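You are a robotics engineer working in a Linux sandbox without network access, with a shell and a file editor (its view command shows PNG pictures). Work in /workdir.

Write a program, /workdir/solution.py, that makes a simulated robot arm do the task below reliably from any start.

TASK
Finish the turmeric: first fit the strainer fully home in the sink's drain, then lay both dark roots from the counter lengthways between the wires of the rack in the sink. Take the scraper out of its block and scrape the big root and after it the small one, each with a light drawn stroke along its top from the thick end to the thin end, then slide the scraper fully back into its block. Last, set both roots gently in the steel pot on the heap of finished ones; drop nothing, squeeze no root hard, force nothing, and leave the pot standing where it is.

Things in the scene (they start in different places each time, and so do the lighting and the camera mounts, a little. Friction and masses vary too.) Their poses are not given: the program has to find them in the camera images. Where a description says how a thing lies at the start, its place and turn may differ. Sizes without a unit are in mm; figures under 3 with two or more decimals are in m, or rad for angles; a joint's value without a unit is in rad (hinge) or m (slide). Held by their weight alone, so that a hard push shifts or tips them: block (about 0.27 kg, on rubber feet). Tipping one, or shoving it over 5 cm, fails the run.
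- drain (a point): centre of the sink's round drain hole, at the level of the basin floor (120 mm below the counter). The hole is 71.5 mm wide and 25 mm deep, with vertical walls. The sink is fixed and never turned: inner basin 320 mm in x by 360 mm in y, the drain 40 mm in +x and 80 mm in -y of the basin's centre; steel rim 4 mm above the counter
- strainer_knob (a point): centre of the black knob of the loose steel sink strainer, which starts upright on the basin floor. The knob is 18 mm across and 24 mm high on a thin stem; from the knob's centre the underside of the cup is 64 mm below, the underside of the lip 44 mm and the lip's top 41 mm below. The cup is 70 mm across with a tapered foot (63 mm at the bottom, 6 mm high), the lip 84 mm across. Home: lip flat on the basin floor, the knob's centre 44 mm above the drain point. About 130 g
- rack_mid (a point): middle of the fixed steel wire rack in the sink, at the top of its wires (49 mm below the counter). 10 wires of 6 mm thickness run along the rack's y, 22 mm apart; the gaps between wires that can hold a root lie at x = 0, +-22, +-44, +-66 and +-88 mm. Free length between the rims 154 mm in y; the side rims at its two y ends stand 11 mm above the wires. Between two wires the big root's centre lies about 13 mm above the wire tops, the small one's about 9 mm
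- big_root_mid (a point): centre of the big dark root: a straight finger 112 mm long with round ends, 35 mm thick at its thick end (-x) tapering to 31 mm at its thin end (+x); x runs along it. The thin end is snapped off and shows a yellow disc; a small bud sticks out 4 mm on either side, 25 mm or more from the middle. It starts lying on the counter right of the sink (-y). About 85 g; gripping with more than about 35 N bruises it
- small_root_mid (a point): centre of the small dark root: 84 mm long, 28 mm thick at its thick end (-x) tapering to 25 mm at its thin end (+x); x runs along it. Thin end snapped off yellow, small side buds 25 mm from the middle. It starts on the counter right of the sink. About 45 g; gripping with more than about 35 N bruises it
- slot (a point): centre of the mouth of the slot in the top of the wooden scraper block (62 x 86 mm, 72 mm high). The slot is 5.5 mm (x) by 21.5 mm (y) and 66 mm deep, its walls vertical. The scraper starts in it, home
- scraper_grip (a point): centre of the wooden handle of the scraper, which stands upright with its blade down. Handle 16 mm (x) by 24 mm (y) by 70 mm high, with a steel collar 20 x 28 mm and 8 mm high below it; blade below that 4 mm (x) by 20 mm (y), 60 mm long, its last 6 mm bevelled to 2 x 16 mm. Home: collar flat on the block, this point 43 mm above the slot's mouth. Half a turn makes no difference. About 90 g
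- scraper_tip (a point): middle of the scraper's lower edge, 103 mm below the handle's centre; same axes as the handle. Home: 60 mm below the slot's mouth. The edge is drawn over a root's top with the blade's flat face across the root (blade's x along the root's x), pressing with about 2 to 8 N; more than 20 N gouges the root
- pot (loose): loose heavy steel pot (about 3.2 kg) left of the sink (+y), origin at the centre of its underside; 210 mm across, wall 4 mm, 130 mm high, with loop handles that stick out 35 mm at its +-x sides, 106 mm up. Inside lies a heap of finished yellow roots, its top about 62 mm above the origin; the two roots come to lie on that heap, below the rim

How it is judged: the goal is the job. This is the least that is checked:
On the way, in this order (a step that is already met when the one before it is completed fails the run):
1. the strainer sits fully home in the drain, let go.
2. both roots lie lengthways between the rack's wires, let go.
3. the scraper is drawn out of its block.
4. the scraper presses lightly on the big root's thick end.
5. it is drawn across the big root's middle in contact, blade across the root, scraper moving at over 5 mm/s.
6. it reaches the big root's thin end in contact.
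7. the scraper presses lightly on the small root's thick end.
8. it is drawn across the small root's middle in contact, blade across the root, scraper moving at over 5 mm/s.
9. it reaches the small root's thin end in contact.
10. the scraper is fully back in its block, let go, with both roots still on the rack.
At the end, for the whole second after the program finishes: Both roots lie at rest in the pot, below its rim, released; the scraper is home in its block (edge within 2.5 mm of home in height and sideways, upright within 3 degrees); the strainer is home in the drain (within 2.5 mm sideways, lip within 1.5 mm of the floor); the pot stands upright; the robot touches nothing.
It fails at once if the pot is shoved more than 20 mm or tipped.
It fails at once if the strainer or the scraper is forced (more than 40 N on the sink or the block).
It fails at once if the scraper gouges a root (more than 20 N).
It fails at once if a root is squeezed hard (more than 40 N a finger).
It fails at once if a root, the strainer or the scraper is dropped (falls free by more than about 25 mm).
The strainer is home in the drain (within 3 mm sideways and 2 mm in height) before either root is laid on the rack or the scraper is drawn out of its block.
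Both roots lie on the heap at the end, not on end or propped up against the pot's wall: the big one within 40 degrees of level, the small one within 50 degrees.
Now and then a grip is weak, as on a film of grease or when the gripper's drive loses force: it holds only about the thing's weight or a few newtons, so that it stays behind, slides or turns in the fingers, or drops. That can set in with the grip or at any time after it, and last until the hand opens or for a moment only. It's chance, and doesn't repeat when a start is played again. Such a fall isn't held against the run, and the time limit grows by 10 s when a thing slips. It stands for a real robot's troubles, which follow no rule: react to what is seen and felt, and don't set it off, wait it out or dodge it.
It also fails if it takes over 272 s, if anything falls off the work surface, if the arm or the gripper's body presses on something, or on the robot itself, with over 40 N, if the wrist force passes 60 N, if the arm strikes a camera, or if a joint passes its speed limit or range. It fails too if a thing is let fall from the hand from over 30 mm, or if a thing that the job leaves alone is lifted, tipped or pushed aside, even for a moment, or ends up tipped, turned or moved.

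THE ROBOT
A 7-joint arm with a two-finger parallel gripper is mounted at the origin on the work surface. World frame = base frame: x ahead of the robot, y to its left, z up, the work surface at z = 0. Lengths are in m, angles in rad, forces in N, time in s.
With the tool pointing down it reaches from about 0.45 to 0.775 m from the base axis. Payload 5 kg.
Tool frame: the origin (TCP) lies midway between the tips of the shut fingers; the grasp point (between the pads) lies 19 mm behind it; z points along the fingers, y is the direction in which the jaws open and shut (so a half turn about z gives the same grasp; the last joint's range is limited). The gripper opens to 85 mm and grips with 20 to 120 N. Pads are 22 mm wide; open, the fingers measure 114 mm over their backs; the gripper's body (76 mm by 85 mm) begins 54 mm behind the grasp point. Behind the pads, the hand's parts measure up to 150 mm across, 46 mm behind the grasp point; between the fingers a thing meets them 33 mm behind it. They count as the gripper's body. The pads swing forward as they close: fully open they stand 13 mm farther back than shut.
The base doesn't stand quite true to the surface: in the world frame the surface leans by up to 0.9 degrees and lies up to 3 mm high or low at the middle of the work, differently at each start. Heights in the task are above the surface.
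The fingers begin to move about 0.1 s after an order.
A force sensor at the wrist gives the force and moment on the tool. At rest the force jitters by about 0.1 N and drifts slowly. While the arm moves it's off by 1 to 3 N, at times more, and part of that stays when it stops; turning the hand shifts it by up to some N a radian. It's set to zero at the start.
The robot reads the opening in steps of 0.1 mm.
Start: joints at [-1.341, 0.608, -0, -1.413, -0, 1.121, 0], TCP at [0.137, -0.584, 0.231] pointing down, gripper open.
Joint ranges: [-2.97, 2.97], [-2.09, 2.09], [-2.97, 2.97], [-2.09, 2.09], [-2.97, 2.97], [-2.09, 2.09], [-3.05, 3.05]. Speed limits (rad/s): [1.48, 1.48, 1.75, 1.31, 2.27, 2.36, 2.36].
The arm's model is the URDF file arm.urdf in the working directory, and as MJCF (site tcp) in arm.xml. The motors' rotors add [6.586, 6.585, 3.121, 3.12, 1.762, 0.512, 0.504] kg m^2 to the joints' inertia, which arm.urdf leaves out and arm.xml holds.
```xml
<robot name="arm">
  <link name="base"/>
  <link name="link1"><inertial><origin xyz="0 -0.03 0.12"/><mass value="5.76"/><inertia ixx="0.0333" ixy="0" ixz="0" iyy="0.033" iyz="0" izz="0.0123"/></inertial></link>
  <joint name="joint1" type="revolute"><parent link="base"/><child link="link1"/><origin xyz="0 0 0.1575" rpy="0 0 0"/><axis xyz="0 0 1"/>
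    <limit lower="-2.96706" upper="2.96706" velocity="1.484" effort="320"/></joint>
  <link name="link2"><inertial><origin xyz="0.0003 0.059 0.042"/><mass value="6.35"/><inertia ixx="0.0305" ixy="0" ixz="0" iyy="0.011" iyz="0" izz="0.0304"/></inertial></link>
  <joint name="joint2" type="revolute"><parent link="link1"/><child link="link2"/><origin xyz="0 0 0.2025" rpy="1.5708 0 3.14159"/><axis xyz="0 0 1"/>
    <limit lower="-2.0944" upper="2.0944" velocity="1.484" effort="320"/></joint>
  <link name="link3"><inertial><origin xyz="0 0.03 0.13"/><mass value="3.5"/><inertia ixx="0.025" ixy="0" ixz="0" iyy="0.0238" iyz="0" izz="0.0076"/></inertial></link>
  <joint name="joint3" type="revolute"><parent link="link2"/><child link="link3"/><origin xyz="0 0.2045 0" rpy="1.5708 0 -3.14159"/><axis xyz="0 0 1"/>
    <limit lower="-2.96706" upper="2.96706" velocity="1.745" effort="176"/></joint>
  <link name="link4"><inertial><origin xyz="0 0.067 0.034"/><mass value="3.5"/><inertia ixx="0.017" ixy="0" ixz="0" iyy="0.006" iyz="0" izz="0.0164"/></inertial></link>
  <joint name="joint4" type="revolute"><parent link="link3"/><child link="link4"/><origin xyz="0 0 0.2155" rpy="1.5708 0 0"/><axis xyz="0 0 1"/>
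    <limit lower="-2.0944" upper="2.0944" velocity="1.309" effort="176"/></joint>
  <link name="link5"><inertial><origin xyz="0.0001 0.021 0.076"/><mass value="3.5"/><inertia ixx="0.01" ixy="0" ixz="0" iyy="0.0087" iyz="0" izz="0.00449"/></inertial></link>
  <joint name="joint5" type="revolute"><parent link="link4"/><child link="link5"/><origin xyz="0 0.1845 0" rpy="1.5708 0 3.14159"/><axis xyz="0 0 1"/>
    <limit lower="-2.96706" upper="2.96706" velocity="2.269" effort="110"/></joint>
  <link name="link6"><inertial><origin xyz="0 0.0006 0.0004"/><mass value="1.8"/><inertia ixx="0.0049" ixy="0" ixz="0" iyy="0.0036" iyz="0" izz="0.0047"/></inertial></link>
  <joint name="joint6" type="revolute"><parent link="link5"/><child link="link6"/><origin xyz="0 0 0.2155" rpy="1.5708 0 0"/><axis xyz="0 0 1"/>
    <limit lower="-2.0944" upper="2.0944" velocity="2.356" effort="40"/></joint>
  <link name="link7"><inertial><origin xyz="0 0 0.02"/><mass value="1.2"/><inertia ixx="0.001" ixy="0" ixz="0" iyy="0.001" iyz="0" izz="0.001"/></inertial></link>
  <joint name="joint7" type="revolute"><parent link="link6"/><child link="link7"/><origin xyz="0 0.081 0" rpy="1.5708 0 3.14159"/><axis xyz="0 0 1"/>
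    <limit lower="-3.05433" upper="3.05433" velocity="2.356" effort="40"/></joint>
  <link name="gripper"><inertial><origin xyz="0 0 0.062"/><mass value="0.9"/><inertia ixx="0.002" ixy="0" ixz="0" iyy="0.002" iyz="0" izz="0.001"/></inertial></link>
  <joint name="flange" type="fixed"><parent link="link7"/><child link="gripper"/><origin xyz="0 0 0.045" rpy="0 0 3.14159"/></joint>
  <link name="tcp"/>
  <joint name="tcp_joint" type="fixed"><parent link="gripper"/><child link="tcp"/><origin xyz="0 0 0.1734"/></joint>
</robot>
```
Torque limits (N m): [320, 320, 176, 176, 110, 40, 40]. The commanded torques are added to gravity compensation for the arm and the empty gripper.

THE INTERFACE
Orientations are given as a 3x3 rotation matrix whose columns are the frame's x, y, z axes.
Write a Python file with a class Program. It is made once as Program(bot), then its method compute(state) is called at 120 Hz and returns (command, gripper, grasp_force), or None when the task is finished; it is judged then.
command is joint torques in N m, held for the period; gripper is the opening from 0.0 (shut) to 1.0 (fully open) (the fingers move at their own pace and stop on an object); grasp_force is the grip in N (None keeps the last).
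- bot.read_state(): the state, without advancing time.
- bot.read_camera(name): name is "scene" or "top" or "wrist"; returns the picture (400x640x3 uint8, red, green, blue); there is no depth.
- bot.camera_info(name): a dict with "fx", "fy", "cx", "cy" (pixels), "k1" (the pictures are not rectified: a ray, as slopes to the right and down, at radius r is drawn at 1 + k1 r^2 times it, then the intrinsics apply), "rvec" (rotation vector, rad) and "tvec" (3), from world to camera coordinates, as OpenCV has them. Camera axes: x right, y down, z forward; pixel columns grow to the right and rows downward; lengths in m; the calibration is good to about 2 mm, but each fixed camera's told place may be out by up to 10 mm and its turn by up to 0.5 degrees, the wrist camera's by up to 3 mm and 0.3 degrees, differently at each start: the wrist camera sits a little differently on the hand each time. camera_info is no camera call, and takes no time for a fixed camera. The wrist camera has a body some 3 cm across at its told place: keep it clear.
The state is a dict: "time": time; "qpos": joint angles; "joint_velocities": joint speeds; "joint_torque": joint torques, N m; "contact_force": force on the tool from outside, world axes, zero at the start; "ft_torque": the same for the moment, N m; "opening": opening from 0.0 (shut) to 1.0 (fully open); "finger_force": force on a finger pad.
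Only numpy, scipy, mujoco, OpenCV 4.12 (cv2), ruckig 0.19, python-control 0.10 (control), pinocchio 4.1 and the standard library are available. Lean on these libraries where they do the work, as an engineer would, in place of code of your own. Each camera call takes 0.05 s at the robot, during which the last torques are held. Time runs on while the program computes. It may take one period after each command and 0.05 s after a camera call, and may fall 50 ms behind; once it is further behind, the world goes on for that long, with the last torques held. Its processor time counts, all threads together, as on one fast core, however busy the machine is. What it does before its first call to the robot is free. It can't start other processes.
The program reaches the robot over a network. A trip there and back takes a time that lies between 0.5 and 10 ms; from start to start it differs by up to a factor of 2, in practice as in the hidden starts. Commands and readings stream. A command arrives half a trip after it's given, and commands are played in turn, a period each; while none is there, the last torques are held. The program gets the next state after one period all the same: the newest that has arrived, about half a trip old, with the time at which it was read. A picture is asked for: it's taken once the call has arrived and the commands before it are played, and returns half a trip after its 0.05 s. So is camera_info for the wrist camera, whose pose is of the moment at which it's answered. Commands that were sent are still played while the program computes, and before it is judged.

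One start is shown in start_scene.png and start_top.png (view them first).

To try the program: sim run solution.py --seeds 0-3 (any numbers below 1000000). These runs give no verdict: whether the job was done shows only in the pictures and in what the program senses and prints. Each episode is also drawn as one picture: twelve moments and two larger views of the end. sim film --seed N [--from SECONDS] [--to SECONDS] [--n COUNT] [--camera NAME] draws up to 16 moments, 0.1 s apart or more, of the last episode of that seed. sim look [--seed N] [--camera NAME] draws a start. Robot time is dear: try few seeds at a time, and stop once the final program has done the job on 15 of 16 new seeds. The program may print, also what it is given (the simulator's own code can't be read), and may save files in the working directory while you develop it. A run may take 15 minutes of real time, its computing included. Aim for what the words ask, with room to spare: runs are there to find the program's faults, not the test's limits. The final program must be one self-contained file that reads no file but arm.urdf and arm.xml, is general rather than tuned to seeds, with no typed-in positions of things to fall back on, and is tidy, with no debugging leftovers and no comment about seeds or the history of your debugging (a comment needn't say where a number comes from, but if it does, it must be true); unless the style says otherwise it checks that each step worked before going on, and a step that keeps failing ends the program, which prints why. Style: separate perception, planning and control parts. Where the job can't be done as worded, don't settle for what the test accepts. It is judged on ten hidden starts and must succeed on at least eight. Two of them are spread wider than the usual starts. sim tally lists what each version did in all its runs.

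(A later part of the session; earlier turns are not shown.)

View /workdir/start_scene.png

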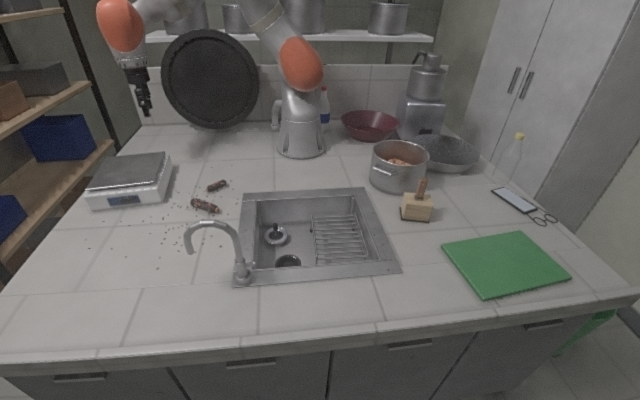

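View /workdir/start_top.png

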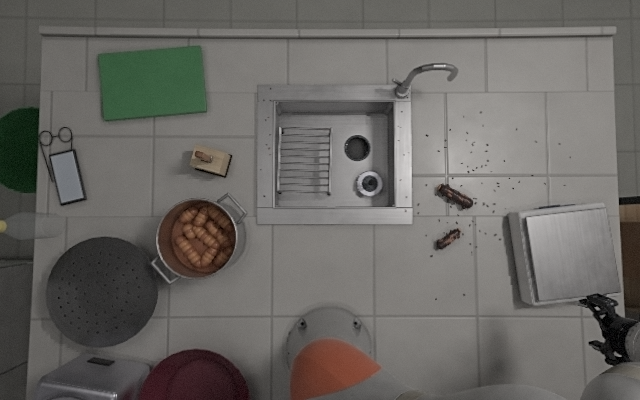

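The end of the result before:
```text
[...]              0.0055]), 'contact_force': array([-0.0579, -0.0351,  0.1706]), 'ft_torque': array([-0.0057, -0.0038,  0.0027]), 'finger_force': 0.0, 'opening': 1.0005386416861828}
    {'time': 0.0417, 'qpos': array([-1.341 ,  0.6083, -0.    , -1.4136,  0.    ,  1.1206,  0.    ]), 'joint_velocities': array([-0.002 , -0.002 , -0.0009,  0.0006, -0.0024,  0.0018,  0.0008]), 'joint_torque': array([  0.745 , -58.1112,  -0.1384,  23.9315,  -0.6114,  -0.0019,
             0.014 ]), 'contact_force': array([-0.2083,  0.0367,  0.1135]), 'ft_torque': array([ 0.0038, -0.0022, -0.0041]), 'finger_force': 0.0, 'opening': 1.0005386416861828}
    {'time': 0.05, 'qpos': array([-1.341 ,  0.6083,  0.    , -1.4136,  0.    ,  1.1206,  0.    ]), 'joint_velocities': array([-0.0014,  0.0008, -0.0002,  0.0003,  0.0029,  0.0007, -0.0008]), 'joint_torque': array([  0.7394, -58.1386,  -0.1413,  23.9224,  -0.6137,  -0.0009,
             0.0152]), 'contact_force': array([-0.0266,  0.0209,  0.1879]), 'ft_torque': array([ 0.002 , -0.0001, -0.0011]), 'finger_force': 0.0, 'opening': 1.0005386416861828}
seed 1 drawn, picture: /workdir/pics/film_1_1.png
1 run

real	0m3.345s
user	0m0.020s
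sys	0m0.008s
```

```bash
cd /workdir; cat > dev/bp.py <<'E'
import numpy as np,cv2
np.set_printoptions(precision=3,suppress=True)
def cam(f,cx,cy,k1,r,t):
    R=cv2.Rodrigues(np.array(r))[0].T;p=-R@np.array(t)
    def ray(u,v):
        x=cv2.undistortPoints(np.array([[[u,v]]],float),np.array([[f,0,cx],[0,f,cy],[0,0,1]]),np.array([k1,0,0,0]))[0,0]
        return p,R@np.r_[x,1]
    return ray
top=cam(402.5,321.95,196.66,.0359,[2.1573,-2.2013,.0828],[.0268,.4555,1.1583])
def at(u,v,z):
    p,d=top(u,v);return p+d*(z-p[2])/d[2]
for n,a in dict(drain=(349,155,-.12),knob=(351,189,-.05),rack=(298,167,-.049),big=(444,171,.016),small=(456,237,.013),block=(196,161,.072),pot=(198,266,.13),tapbase=(391,97,0),c1=(250,95,0),c2=(405,230,0),c3=(265,110,0),c4=(389,214,0)).items():print(n,at(*a))
for z in (.1,.15,.2,.25):print(at(442,78,z),at(425,70,z))
E
python3 dev/bp.py; sim look --seed 1 --camera scene; python3 -c "
import cv2,numpy as np
a=cv2.imread('pics/look_8.png')[120:320,150:470];b=cv2.imread('pics/look_1.png')[50:250,170:490]
cv2.imwrite('dev/m.png',cv2.resize(np.vstack([a,b]),None,fx=4,fy=4,interpolation=cv2.INTER_CUBIC))"
```

View /workdir/dev/m.png

```text
drain [ 0.603 -0.074 -0.12 ]
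knob [ 0.483 -0.073 -0.05 ]
rack [ 0.555  0.09  -0.049]
big [ 0.524 -0.341  0.016]
small [ 0.331 -0.368  0.013]
block [0.559 0.368 0.072]
pot [0.273 0.343 0.13 ]
tapbase [ 0.755 -0.197  0.   ]
c1 [0.77  0.229 0.   ]
c2 [ 0.354 -0.225  0.   ]
c3 [0.723 0.184 0.   ]
c4 [ 0.402 -0.179  0.   ]
[ 0.771 -0.321  0.1  ] [ 0.795 -0.275  0.1  ]
[ 0.753 -0.305  0.15 ] [ 0.776 -0.262  0.15 ]
[ 0.734 -0.29   0.2  ] [ 0.756 -0.248  0.2  ]
[ 0.715 -0.275  0.25 ] [ 0.736 -0.235  0.25 ]
picture: /workdir/pics/look_8.png
```

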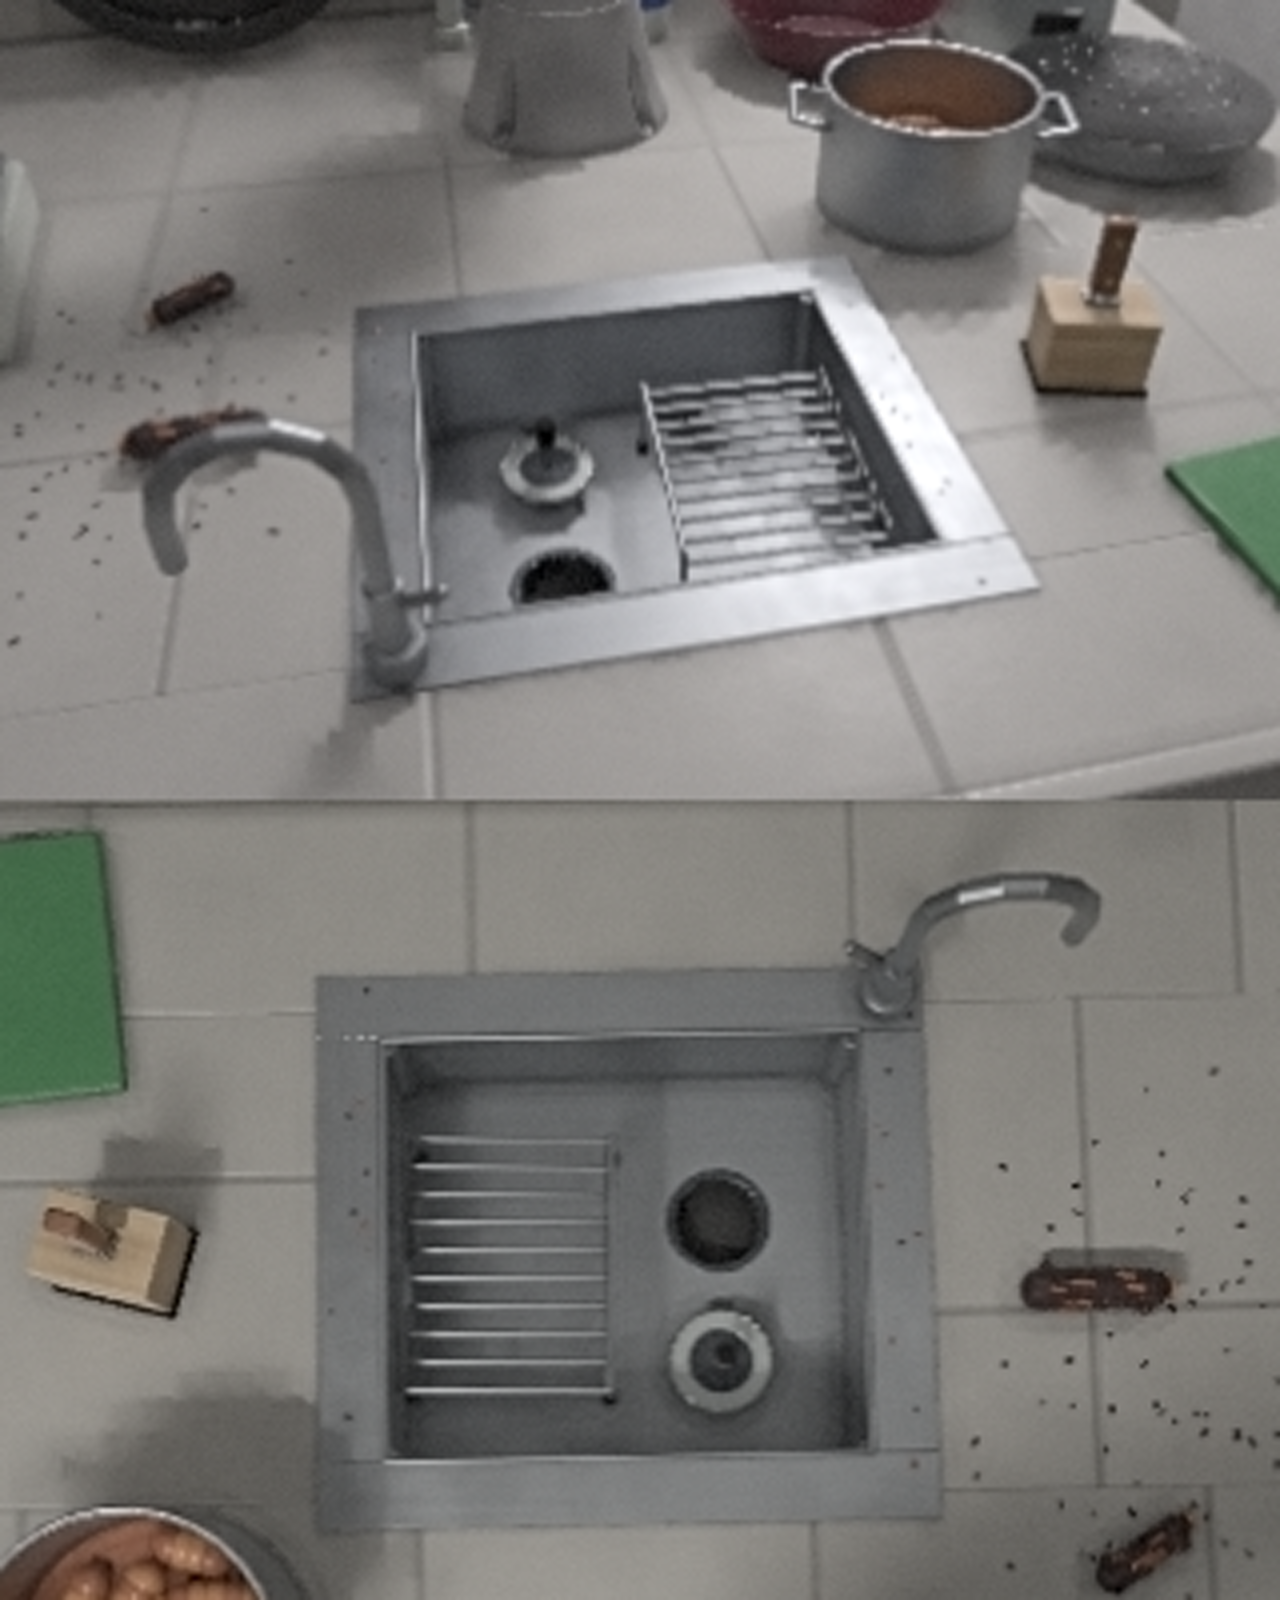

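```bash
cd /workdir; mkdir -p dev/data; cat > dev/p1.py <<'E'
import numpy as np, mujoco, cv2, pickle, time
from scipy.spatial.transform import Rotation as Rot
np.set_printoptions(precision=4,suppress=True)
DT=1/120
def down(y):
    c,s=np.cos(y),np.sin(y);return np.array([[c,s,0],[s,-c,0],[0,0,-1.]])
class Program:
    def __init__(s,bot):
        s.bot=bot
        s.m=mujoco.MjModel.from_xml_path('arm.xml');s.d=mujoco.MjData(s.m)
        s.st=bot.read_state();s.q=s.st['qpos'].copy();s.v=np.zeros(7);s.I=np.zeros(7)
        s.p,R,_=s.fk(s.q);s.yaw=np.arctan2(R[1,0],R[0,0]);s.g=1.;s.log=[];s.shots=[]
        for i in range(5):s.q=s.ik(s.q)
        s.gen=s.main()
    def fk(s,q):
        s.d.qpos[:]=q;mujoco.mj_kinematics(s.m,s.d);mujoco.mj_comPos(s.m,s.d)
        J=np.zeros((6,7));mujoco.mj_jacSite(s.m,s.d,J[:3],J[3:],0)
        return s.d.site_xpos[0].copy(),s.d.site_xmat[0].reshape(3,3).copy(),J
    def ik(s,q):
        q=q.copy();a=[0,1,3,4,5,6]
        for i in range(2):
            p,R,J=s.fk(q);e=np.r_[s.p-p,Rot.from_matrix(down(s.yaw)@R.T).as_rotvec()]
            q[a]+=np.linalg.solve(J[:,a],e)
        return q
    def move(s,p,yaw):
        p=np.array(p,float);p0,y0=s.p.copy(),s.yaw
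        T=max(.8,np.linalg.norm(p-p0)/.2,abs(yaw-y0)/.9);n=int(T/DT)
        for i in range(1,n+1):
            u=i/n;u=u**3*(10-15*u+6*u*u);s.p=p0+u*(p-p0);s.yaw=y0+u*(yaw-y0);yield
        yield from s.wait(.4)
    def wait(s,t):
        for i in range(int(t/DT)):yield
    def shot(s,n='wrist'):
        im=s.bot.read_camera(n);s.shots.append((n,im,s.bot.camera_info(n),s.st['qpos'],s.bot.read_state()))
    def main(s):
        yield from s.wait(.2);s.shot('top');s.shot('scene');s.shot()
        h=np.pi/2
        for p,y in [((.33,-.37,.12),-1),((.52,-.34,.08),0),((.52,-.34,.08),h),((.55,0,.12),h),((.55,.07,.04),h),((.55,-.07,.03),h),((.55,-.07,.03),0),((.55,-.07,.03),-h),((.55,.07,.04),-h),((.55,.1,.22),0),((.55,.37,.19),0),((.55,.37,.19),h),((.55,.37,.19),2*h),((.29,.36,.2),h)]:
            yield from s.move(p,y);s.shot();yield from s.wait(.2)
        t=time.process_time()
        while time.process_time()-t<.5:pass
        yield from s.wait(.5)
        s.g=0;yield from s.wait(1.5);s.shot();s.g=.5;yield from s.wait(1.2);s.shot()
    def compute(s,st):
        s.st=st
        try:next(s.gen)
        except StopIteration:
            pickle.dump((s.log,s.shots),open('dev/data/survey.pkl','wb'));return None
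        q=s.ik(s.q);v=(q-s.q)/DT;a=(v-s.v)/DT
        e=s.q-s.v*DT*.5-st['qpos'];ev=s.v-st['joint_velocities'];s.q,s.v=q,v
        s.d.qvel[:]=v;mujoco.mj_forward(s.m,s.d);M=np.zeros((7,7))
        for i in range(7):mujoco.mj_mulM(s.m,s.d,M[i],np.eye(7)[i])
        b=s.d.qfrc_bias.copy();s.d.qvel[:]=0;mujoco.mj_forward(s.m,s.d);b-=s.d.qfrc_bias
        w=20;s.I+=M@(w*w*e)*4*DT
        tau=M@(a+w*w*e+1.6*w*ev)+b+s.I
        s.log.append(dict(st,e=e,tau=tau,fb=tau-M@a-b,v=v,pd=s.p.copy(),p=s.fk(st['qpos'])[0],g=s.g))
        return tau,s.g,20
E
time sim run dev/p1.py --seeds 1; python3 -c "import matplotlib"
cat > dev/plot.py <<'E'
import cv2,numpy as np
C=[(0,0,220),(0,160,0),(220,0,0),(0,160,200),(200,0,200),(160,160,0),(0,0,0)]
def plot(t,rows,out='dev/m.png',W=1500,H=220):
    ims=[]
    for name,y in rows:
        y=np.array(y,float).reshape(len(t),-1);im=np.full((H,W,3),255,np.uint8)
        lo,hi=y.min(),y.max()+1e-9
        X=lambda a:(70+(a-t[0])/(t[-1]-t[0])*(W-80));Y=lambda a:H-15-(a-lo)/(hi-lo)*(H-30)
        for a in np.linspace(lo,hi,5):cv2.line(im,(70,int(Y(a))),(W,int(Y(a))),(220,)*3);cv2.putText(im,'%.4g'%a,(0,int(Y(a))+4),0,.4,(0,0,0))
        for a in np.linspace(t[0],t[-1],16):cv2.line(im,(int(X(a)),0),(int(X(a)),H),(220,)*3);cv2.putText(im,'%.1f'%a,(int(X(a)),H-2),0,.4,(0,0,0))
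        for k in range(y.shape[1]):cv2.polylines(im,[np.c_[X(t),Y(y[:,k])].astype(np.int32)],False,C[k%7])
        cv2.putText(im,name,(80,14),0,.5,(0,0,0));ims.append(im)
    cv2.imwrite(out,np.vstack(ims))
E
cat > dev/a1.py <<'E'
import pickle,numpy as np,cv2
from plot import plot
log,sh=pickle.load(open('dev/data/survey.pkl','rb'))
L={k:np.array([l[k] for l in log]) for k in log[0]}
plot(L['time'],[('e mrad',L['e']*1e3),('fb',L['fb']),('v',L['v']),('perr',(L['pd']-L['p'])*1e3),('F',L['contact_force']),('T',L['ft_torque']),('open',np.c_[L['opening'],L['g'],L['finger_force']/20])])
ims=[s[1][...,::-1] for s in sh[3:]]
cv2.imwrite('dev/s1.png',np.vstack([np.hstack(ims[i:i+3]) for i in (0,3,6)]))
cv2.imwrite('dev/s2.png',np.vstack([np.hstack(ims[i:i+3]) for i in (10,13)]))
E
python3 dev/a1.py
```

View /workdir/dev/m.png

View /workdir/dev/s1.png

View /workdir/dev/s2.png

```text
seed 1: ran (35.42 s, 0.62 s of it while the program computed)
  peaks (forces smoothed over 0.04 s; joint_speed as a share of its limit): {'wrist_N': 2.64, 'joint_speed': 0.85}
seed 1 drawn, picture: /workdir/pics/film_2_1.png
1 run

real	0m43.326s
user	0m0.023s
sys	0m0.009s
```

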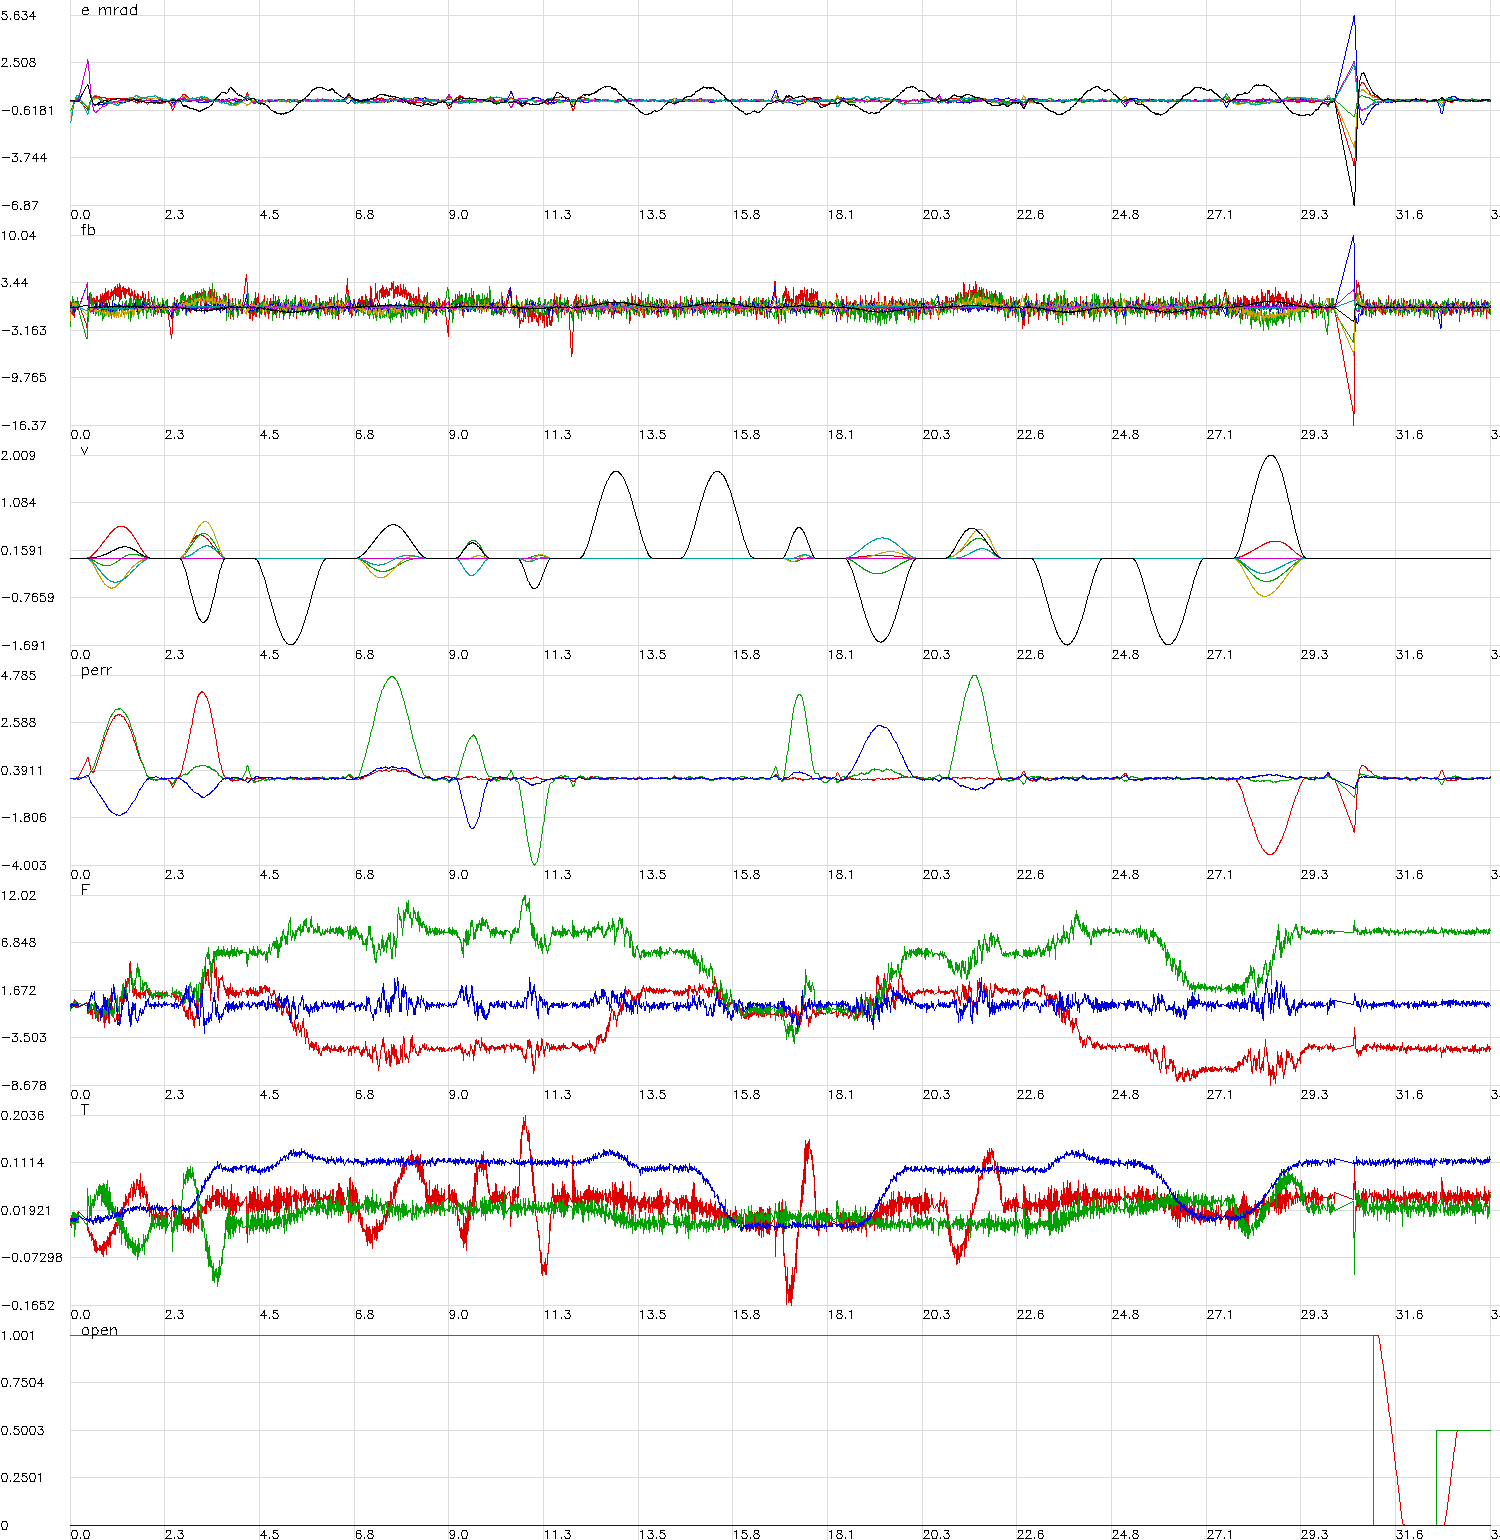

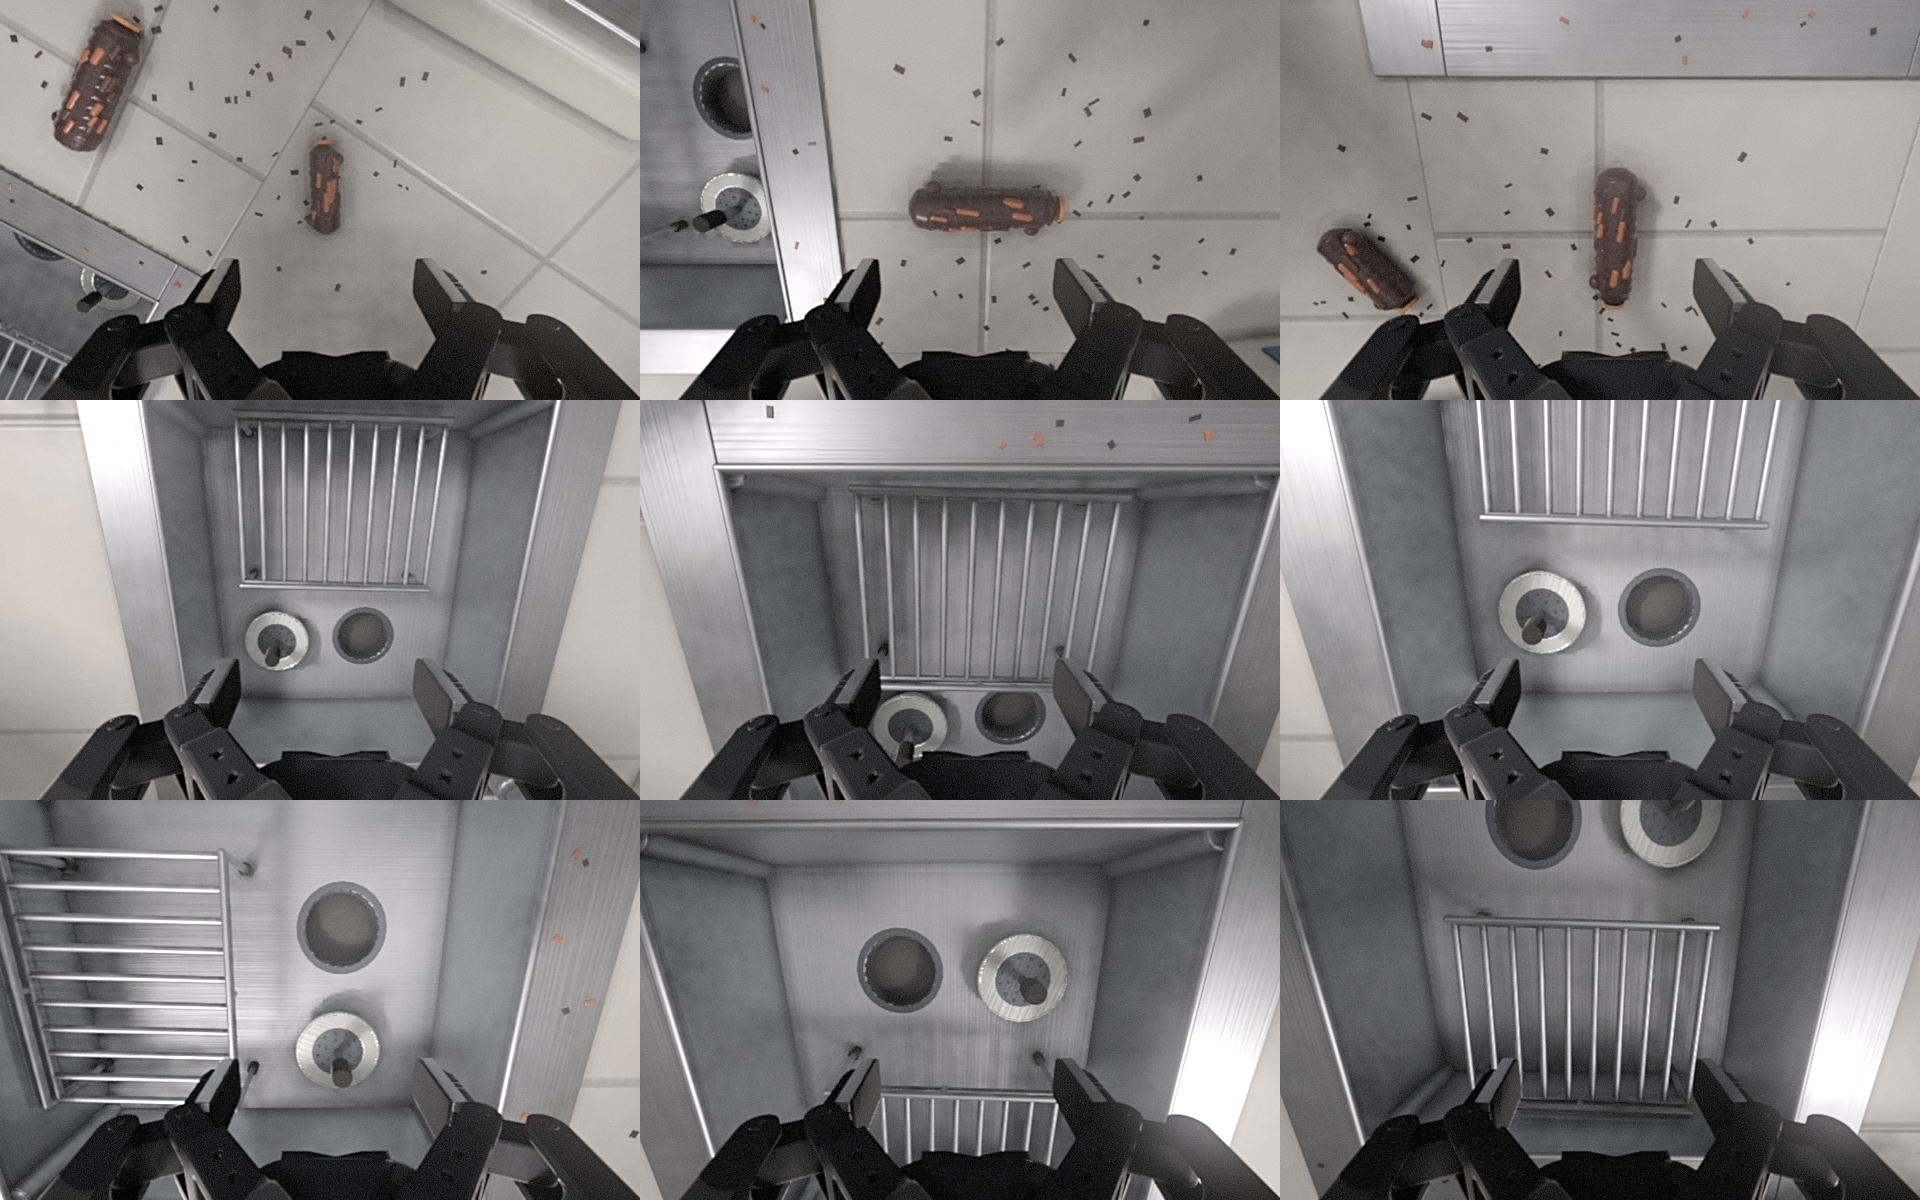

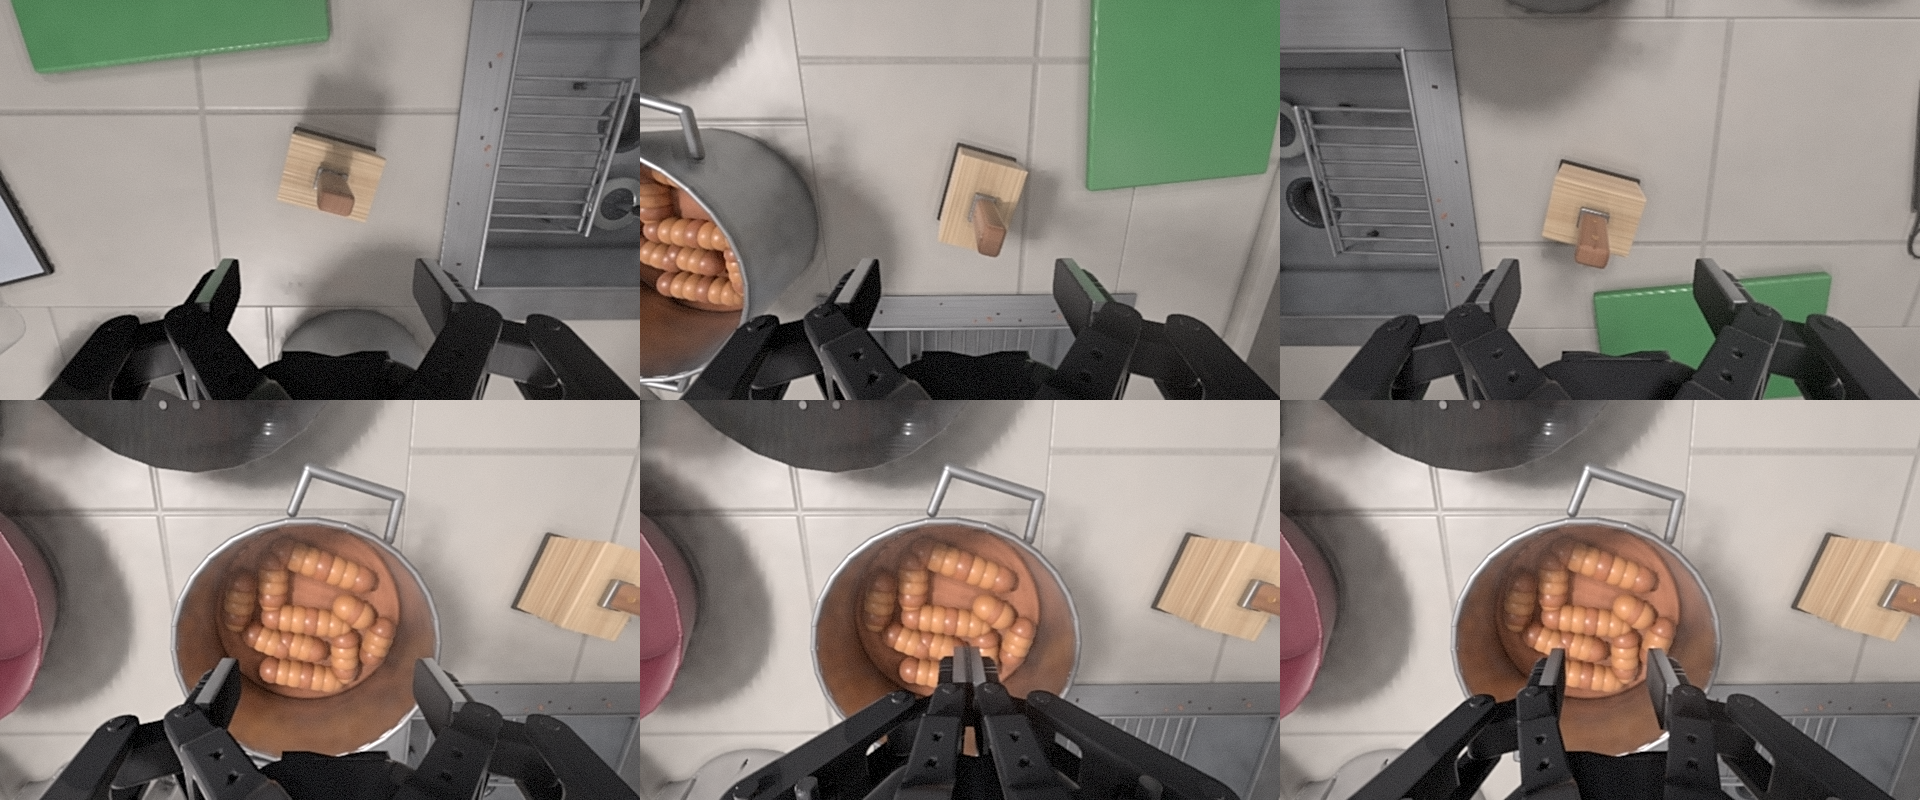

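```bash
cd /workdir; cat > dev/a2.py <<'E'
import pickle,numpy as np,cv2,mujoco
np.set_printoptions(precision=3,suppress=True)
log,sh=pickle.load(open('dev/data/survey.pkl','rb'))
m=mujoco.MjModel.from_xml_path('arm.xml');d=mujoco.MjData(m)
for n,im,i,q,st in sh[2:]:
    d.qpos[:]=st['qpos'];mujoco.mj_forward(m,d);p=d.site_xpos[0];R=d.site_xmat[0].reshape(3,3)
    Rc=cv2.Rodrigues(i['rvec'])[0].T;pc=-Rc@i['tvec'];print(st['time'],R.T@(pc-p)*1e3,cv2.Rodrigues(R.T@Rc)[0].ravel()*57.3)
L={k:np.array([l[k] for l in log]) for k in log[0]}
ok=(L['time']>1)&(L['time']<29)
for j in range(7):
    v=L['v'][ok,j];print(j,np.linalg.lstsq(np.c_[v,np.tanh(v/.02),v*0+1],L['fb'][ok,j],rcond=None)[0])
k=(L['time']>32.9);print(L['qpos'][k].std(0)*1e3,L['joint_velocities'][k].std(0),L['contact_force'][k].std(0))
rows=[]
for k,(u,v) in [(4,(350,205)),(5,(335,235)),(8,(320,210)),(14,(335,200))]:
    im=sh[k][1][v-75:v+75,u-110:u+110];f=cv2.GaussianBlur(im.astype('f4'),(0,0),.8)
    s=f.sum(2)+15
    a=(f[...,0]-f[...,1])/s;b=(f[...,1]-f[...,2])/s
    g=lambda x:cv2.cvtColor(np.clip(x*1500+50,0,255).astype('u1'),cv2.COLOR_GRAY2BGR)
    rows.append(np.hstack([im[...,::-1],g(a),g(b)]))
cv2.imwrite('dev/m.png',cv2.resize(np.vstack(rows),None,fx=3,fy=3,interpolation=cv2.INTER_CUBIC))
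print(sh[4][1][150:245:4,350],sh[4][1][208,410:430:2]);print(sh[14][1][240,300:380:5])
E
python3 dev/a2.py
```

View /workdir/dev/m.png

```text
0.3917 [  75.376   -7.805 -144.267] [-13.47  -13.38   89.271]
2.4083 [  75.377   -7.712 -144.239] [-13.487 -13.375  89.271]
4.1917 [  75.397   -7.825 -144.225] [-13.483 -13.378  89.261]
6.6083 [  75.395   -7.743 -144.244] [-13.483 -13.373  89.269]
9.0 [  75.361   -7.761 -144.229] [-13.482 -13.373  89.269]
10.475 [  75.418   -7.783 -144.222] [-13.485 -13.374  89.257]
11.95 [  75.332   -7.785 -144.237] [-13.482 -13.374  89.27 ]
14.3667 [  75.386   -7.771 -144.257] [-13.483 -13.372  89.264]
16.7833 [  75.34    -7.803 -144.248] [-13.484 -13.377  89.262]
18.2583 [  75.396   -7.804 -144.238] [-13.478 -13.376  89.266]
20.675 [  75.376   -7.777 -144.223] [-13.483 -13.379  89.266]
22.7 [  75.402   -7.76  -144.265] [-13.482 -13.371  89.265]
25.1167 [  75.362   -7.757 -144.242] [-13.487 -13.374  89.266]
27.5333 [  75.367   -7.775 -144.232] [-13.481 -13.376  89.265]
29.95 [  75.384   -7.759 -144.279] [-13.486 -13.37   89.265]
32.6583 [  75.351   -7.719 -144.235] [-13.488 -13.371  89.273]
33.9333 [  75.332   -7.785 -144.183] [-13.486 -13.383  89.266]
0 [2.418 0.408 0.003]
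1 [2.822 0.169 0.003]
2 [0.    0.    0.001]
3 [ 1.659  0.035 -0.003]
4 [-0.017 -0.863 -0.   ]
5 [0.407 0.005 0.   ]
6 [ 0.385  0.026 -0.004]
[0.043 0.042 0.093 0.046 0.032 0.038 0.043] [0.002 0.002 0.002 0.002 0.002 0.002 0.002] [0.204 0.182 0.183]
[[160 153 148]
 [162 155 150]
 [145 138 134]
 [130 124 120]
 [117 111 107]
 [113 107 103]
 [110 105 101]
 [106 101  98]
 [100  95  91]
 [ 94  88  84]
 [ 77  66  62]
 [ 70  60  58]
 [ 69  60  58]
 [ 74  64  62]
 [ 80  69  68]
 [ 81  70  69]
 [ 82  71  70]
 [ 79  67  66]
 [ 69  56  54]
 [ 97  82  79]
 [ 93  81  77]
 [147 140 136]
 [156 150 146]
 [164 157 153]] [[ 83  73  71]
 [ 79  68  65]
 [ 81  68  63]
 [ 72  55  46]
 [ 86  62  48]
 [135 100  79]
 [164 125 101]
 [153 125 108]
 [147 133 124]
 [137 129 123]]
[[204 182 160]
 [203 176 148]
 [207 178 148]
 [208 179 149]
 [202 173 144]
 [202 173 143]
 [193 164 134]
 [188 159 135]
 [135 102  84]
 [153 116  96]
 [149 113  94]
 [147 111  92]
 [137 105  89]
 [173 161 153]
 [166 158 152]
 [160 153 147]]
```

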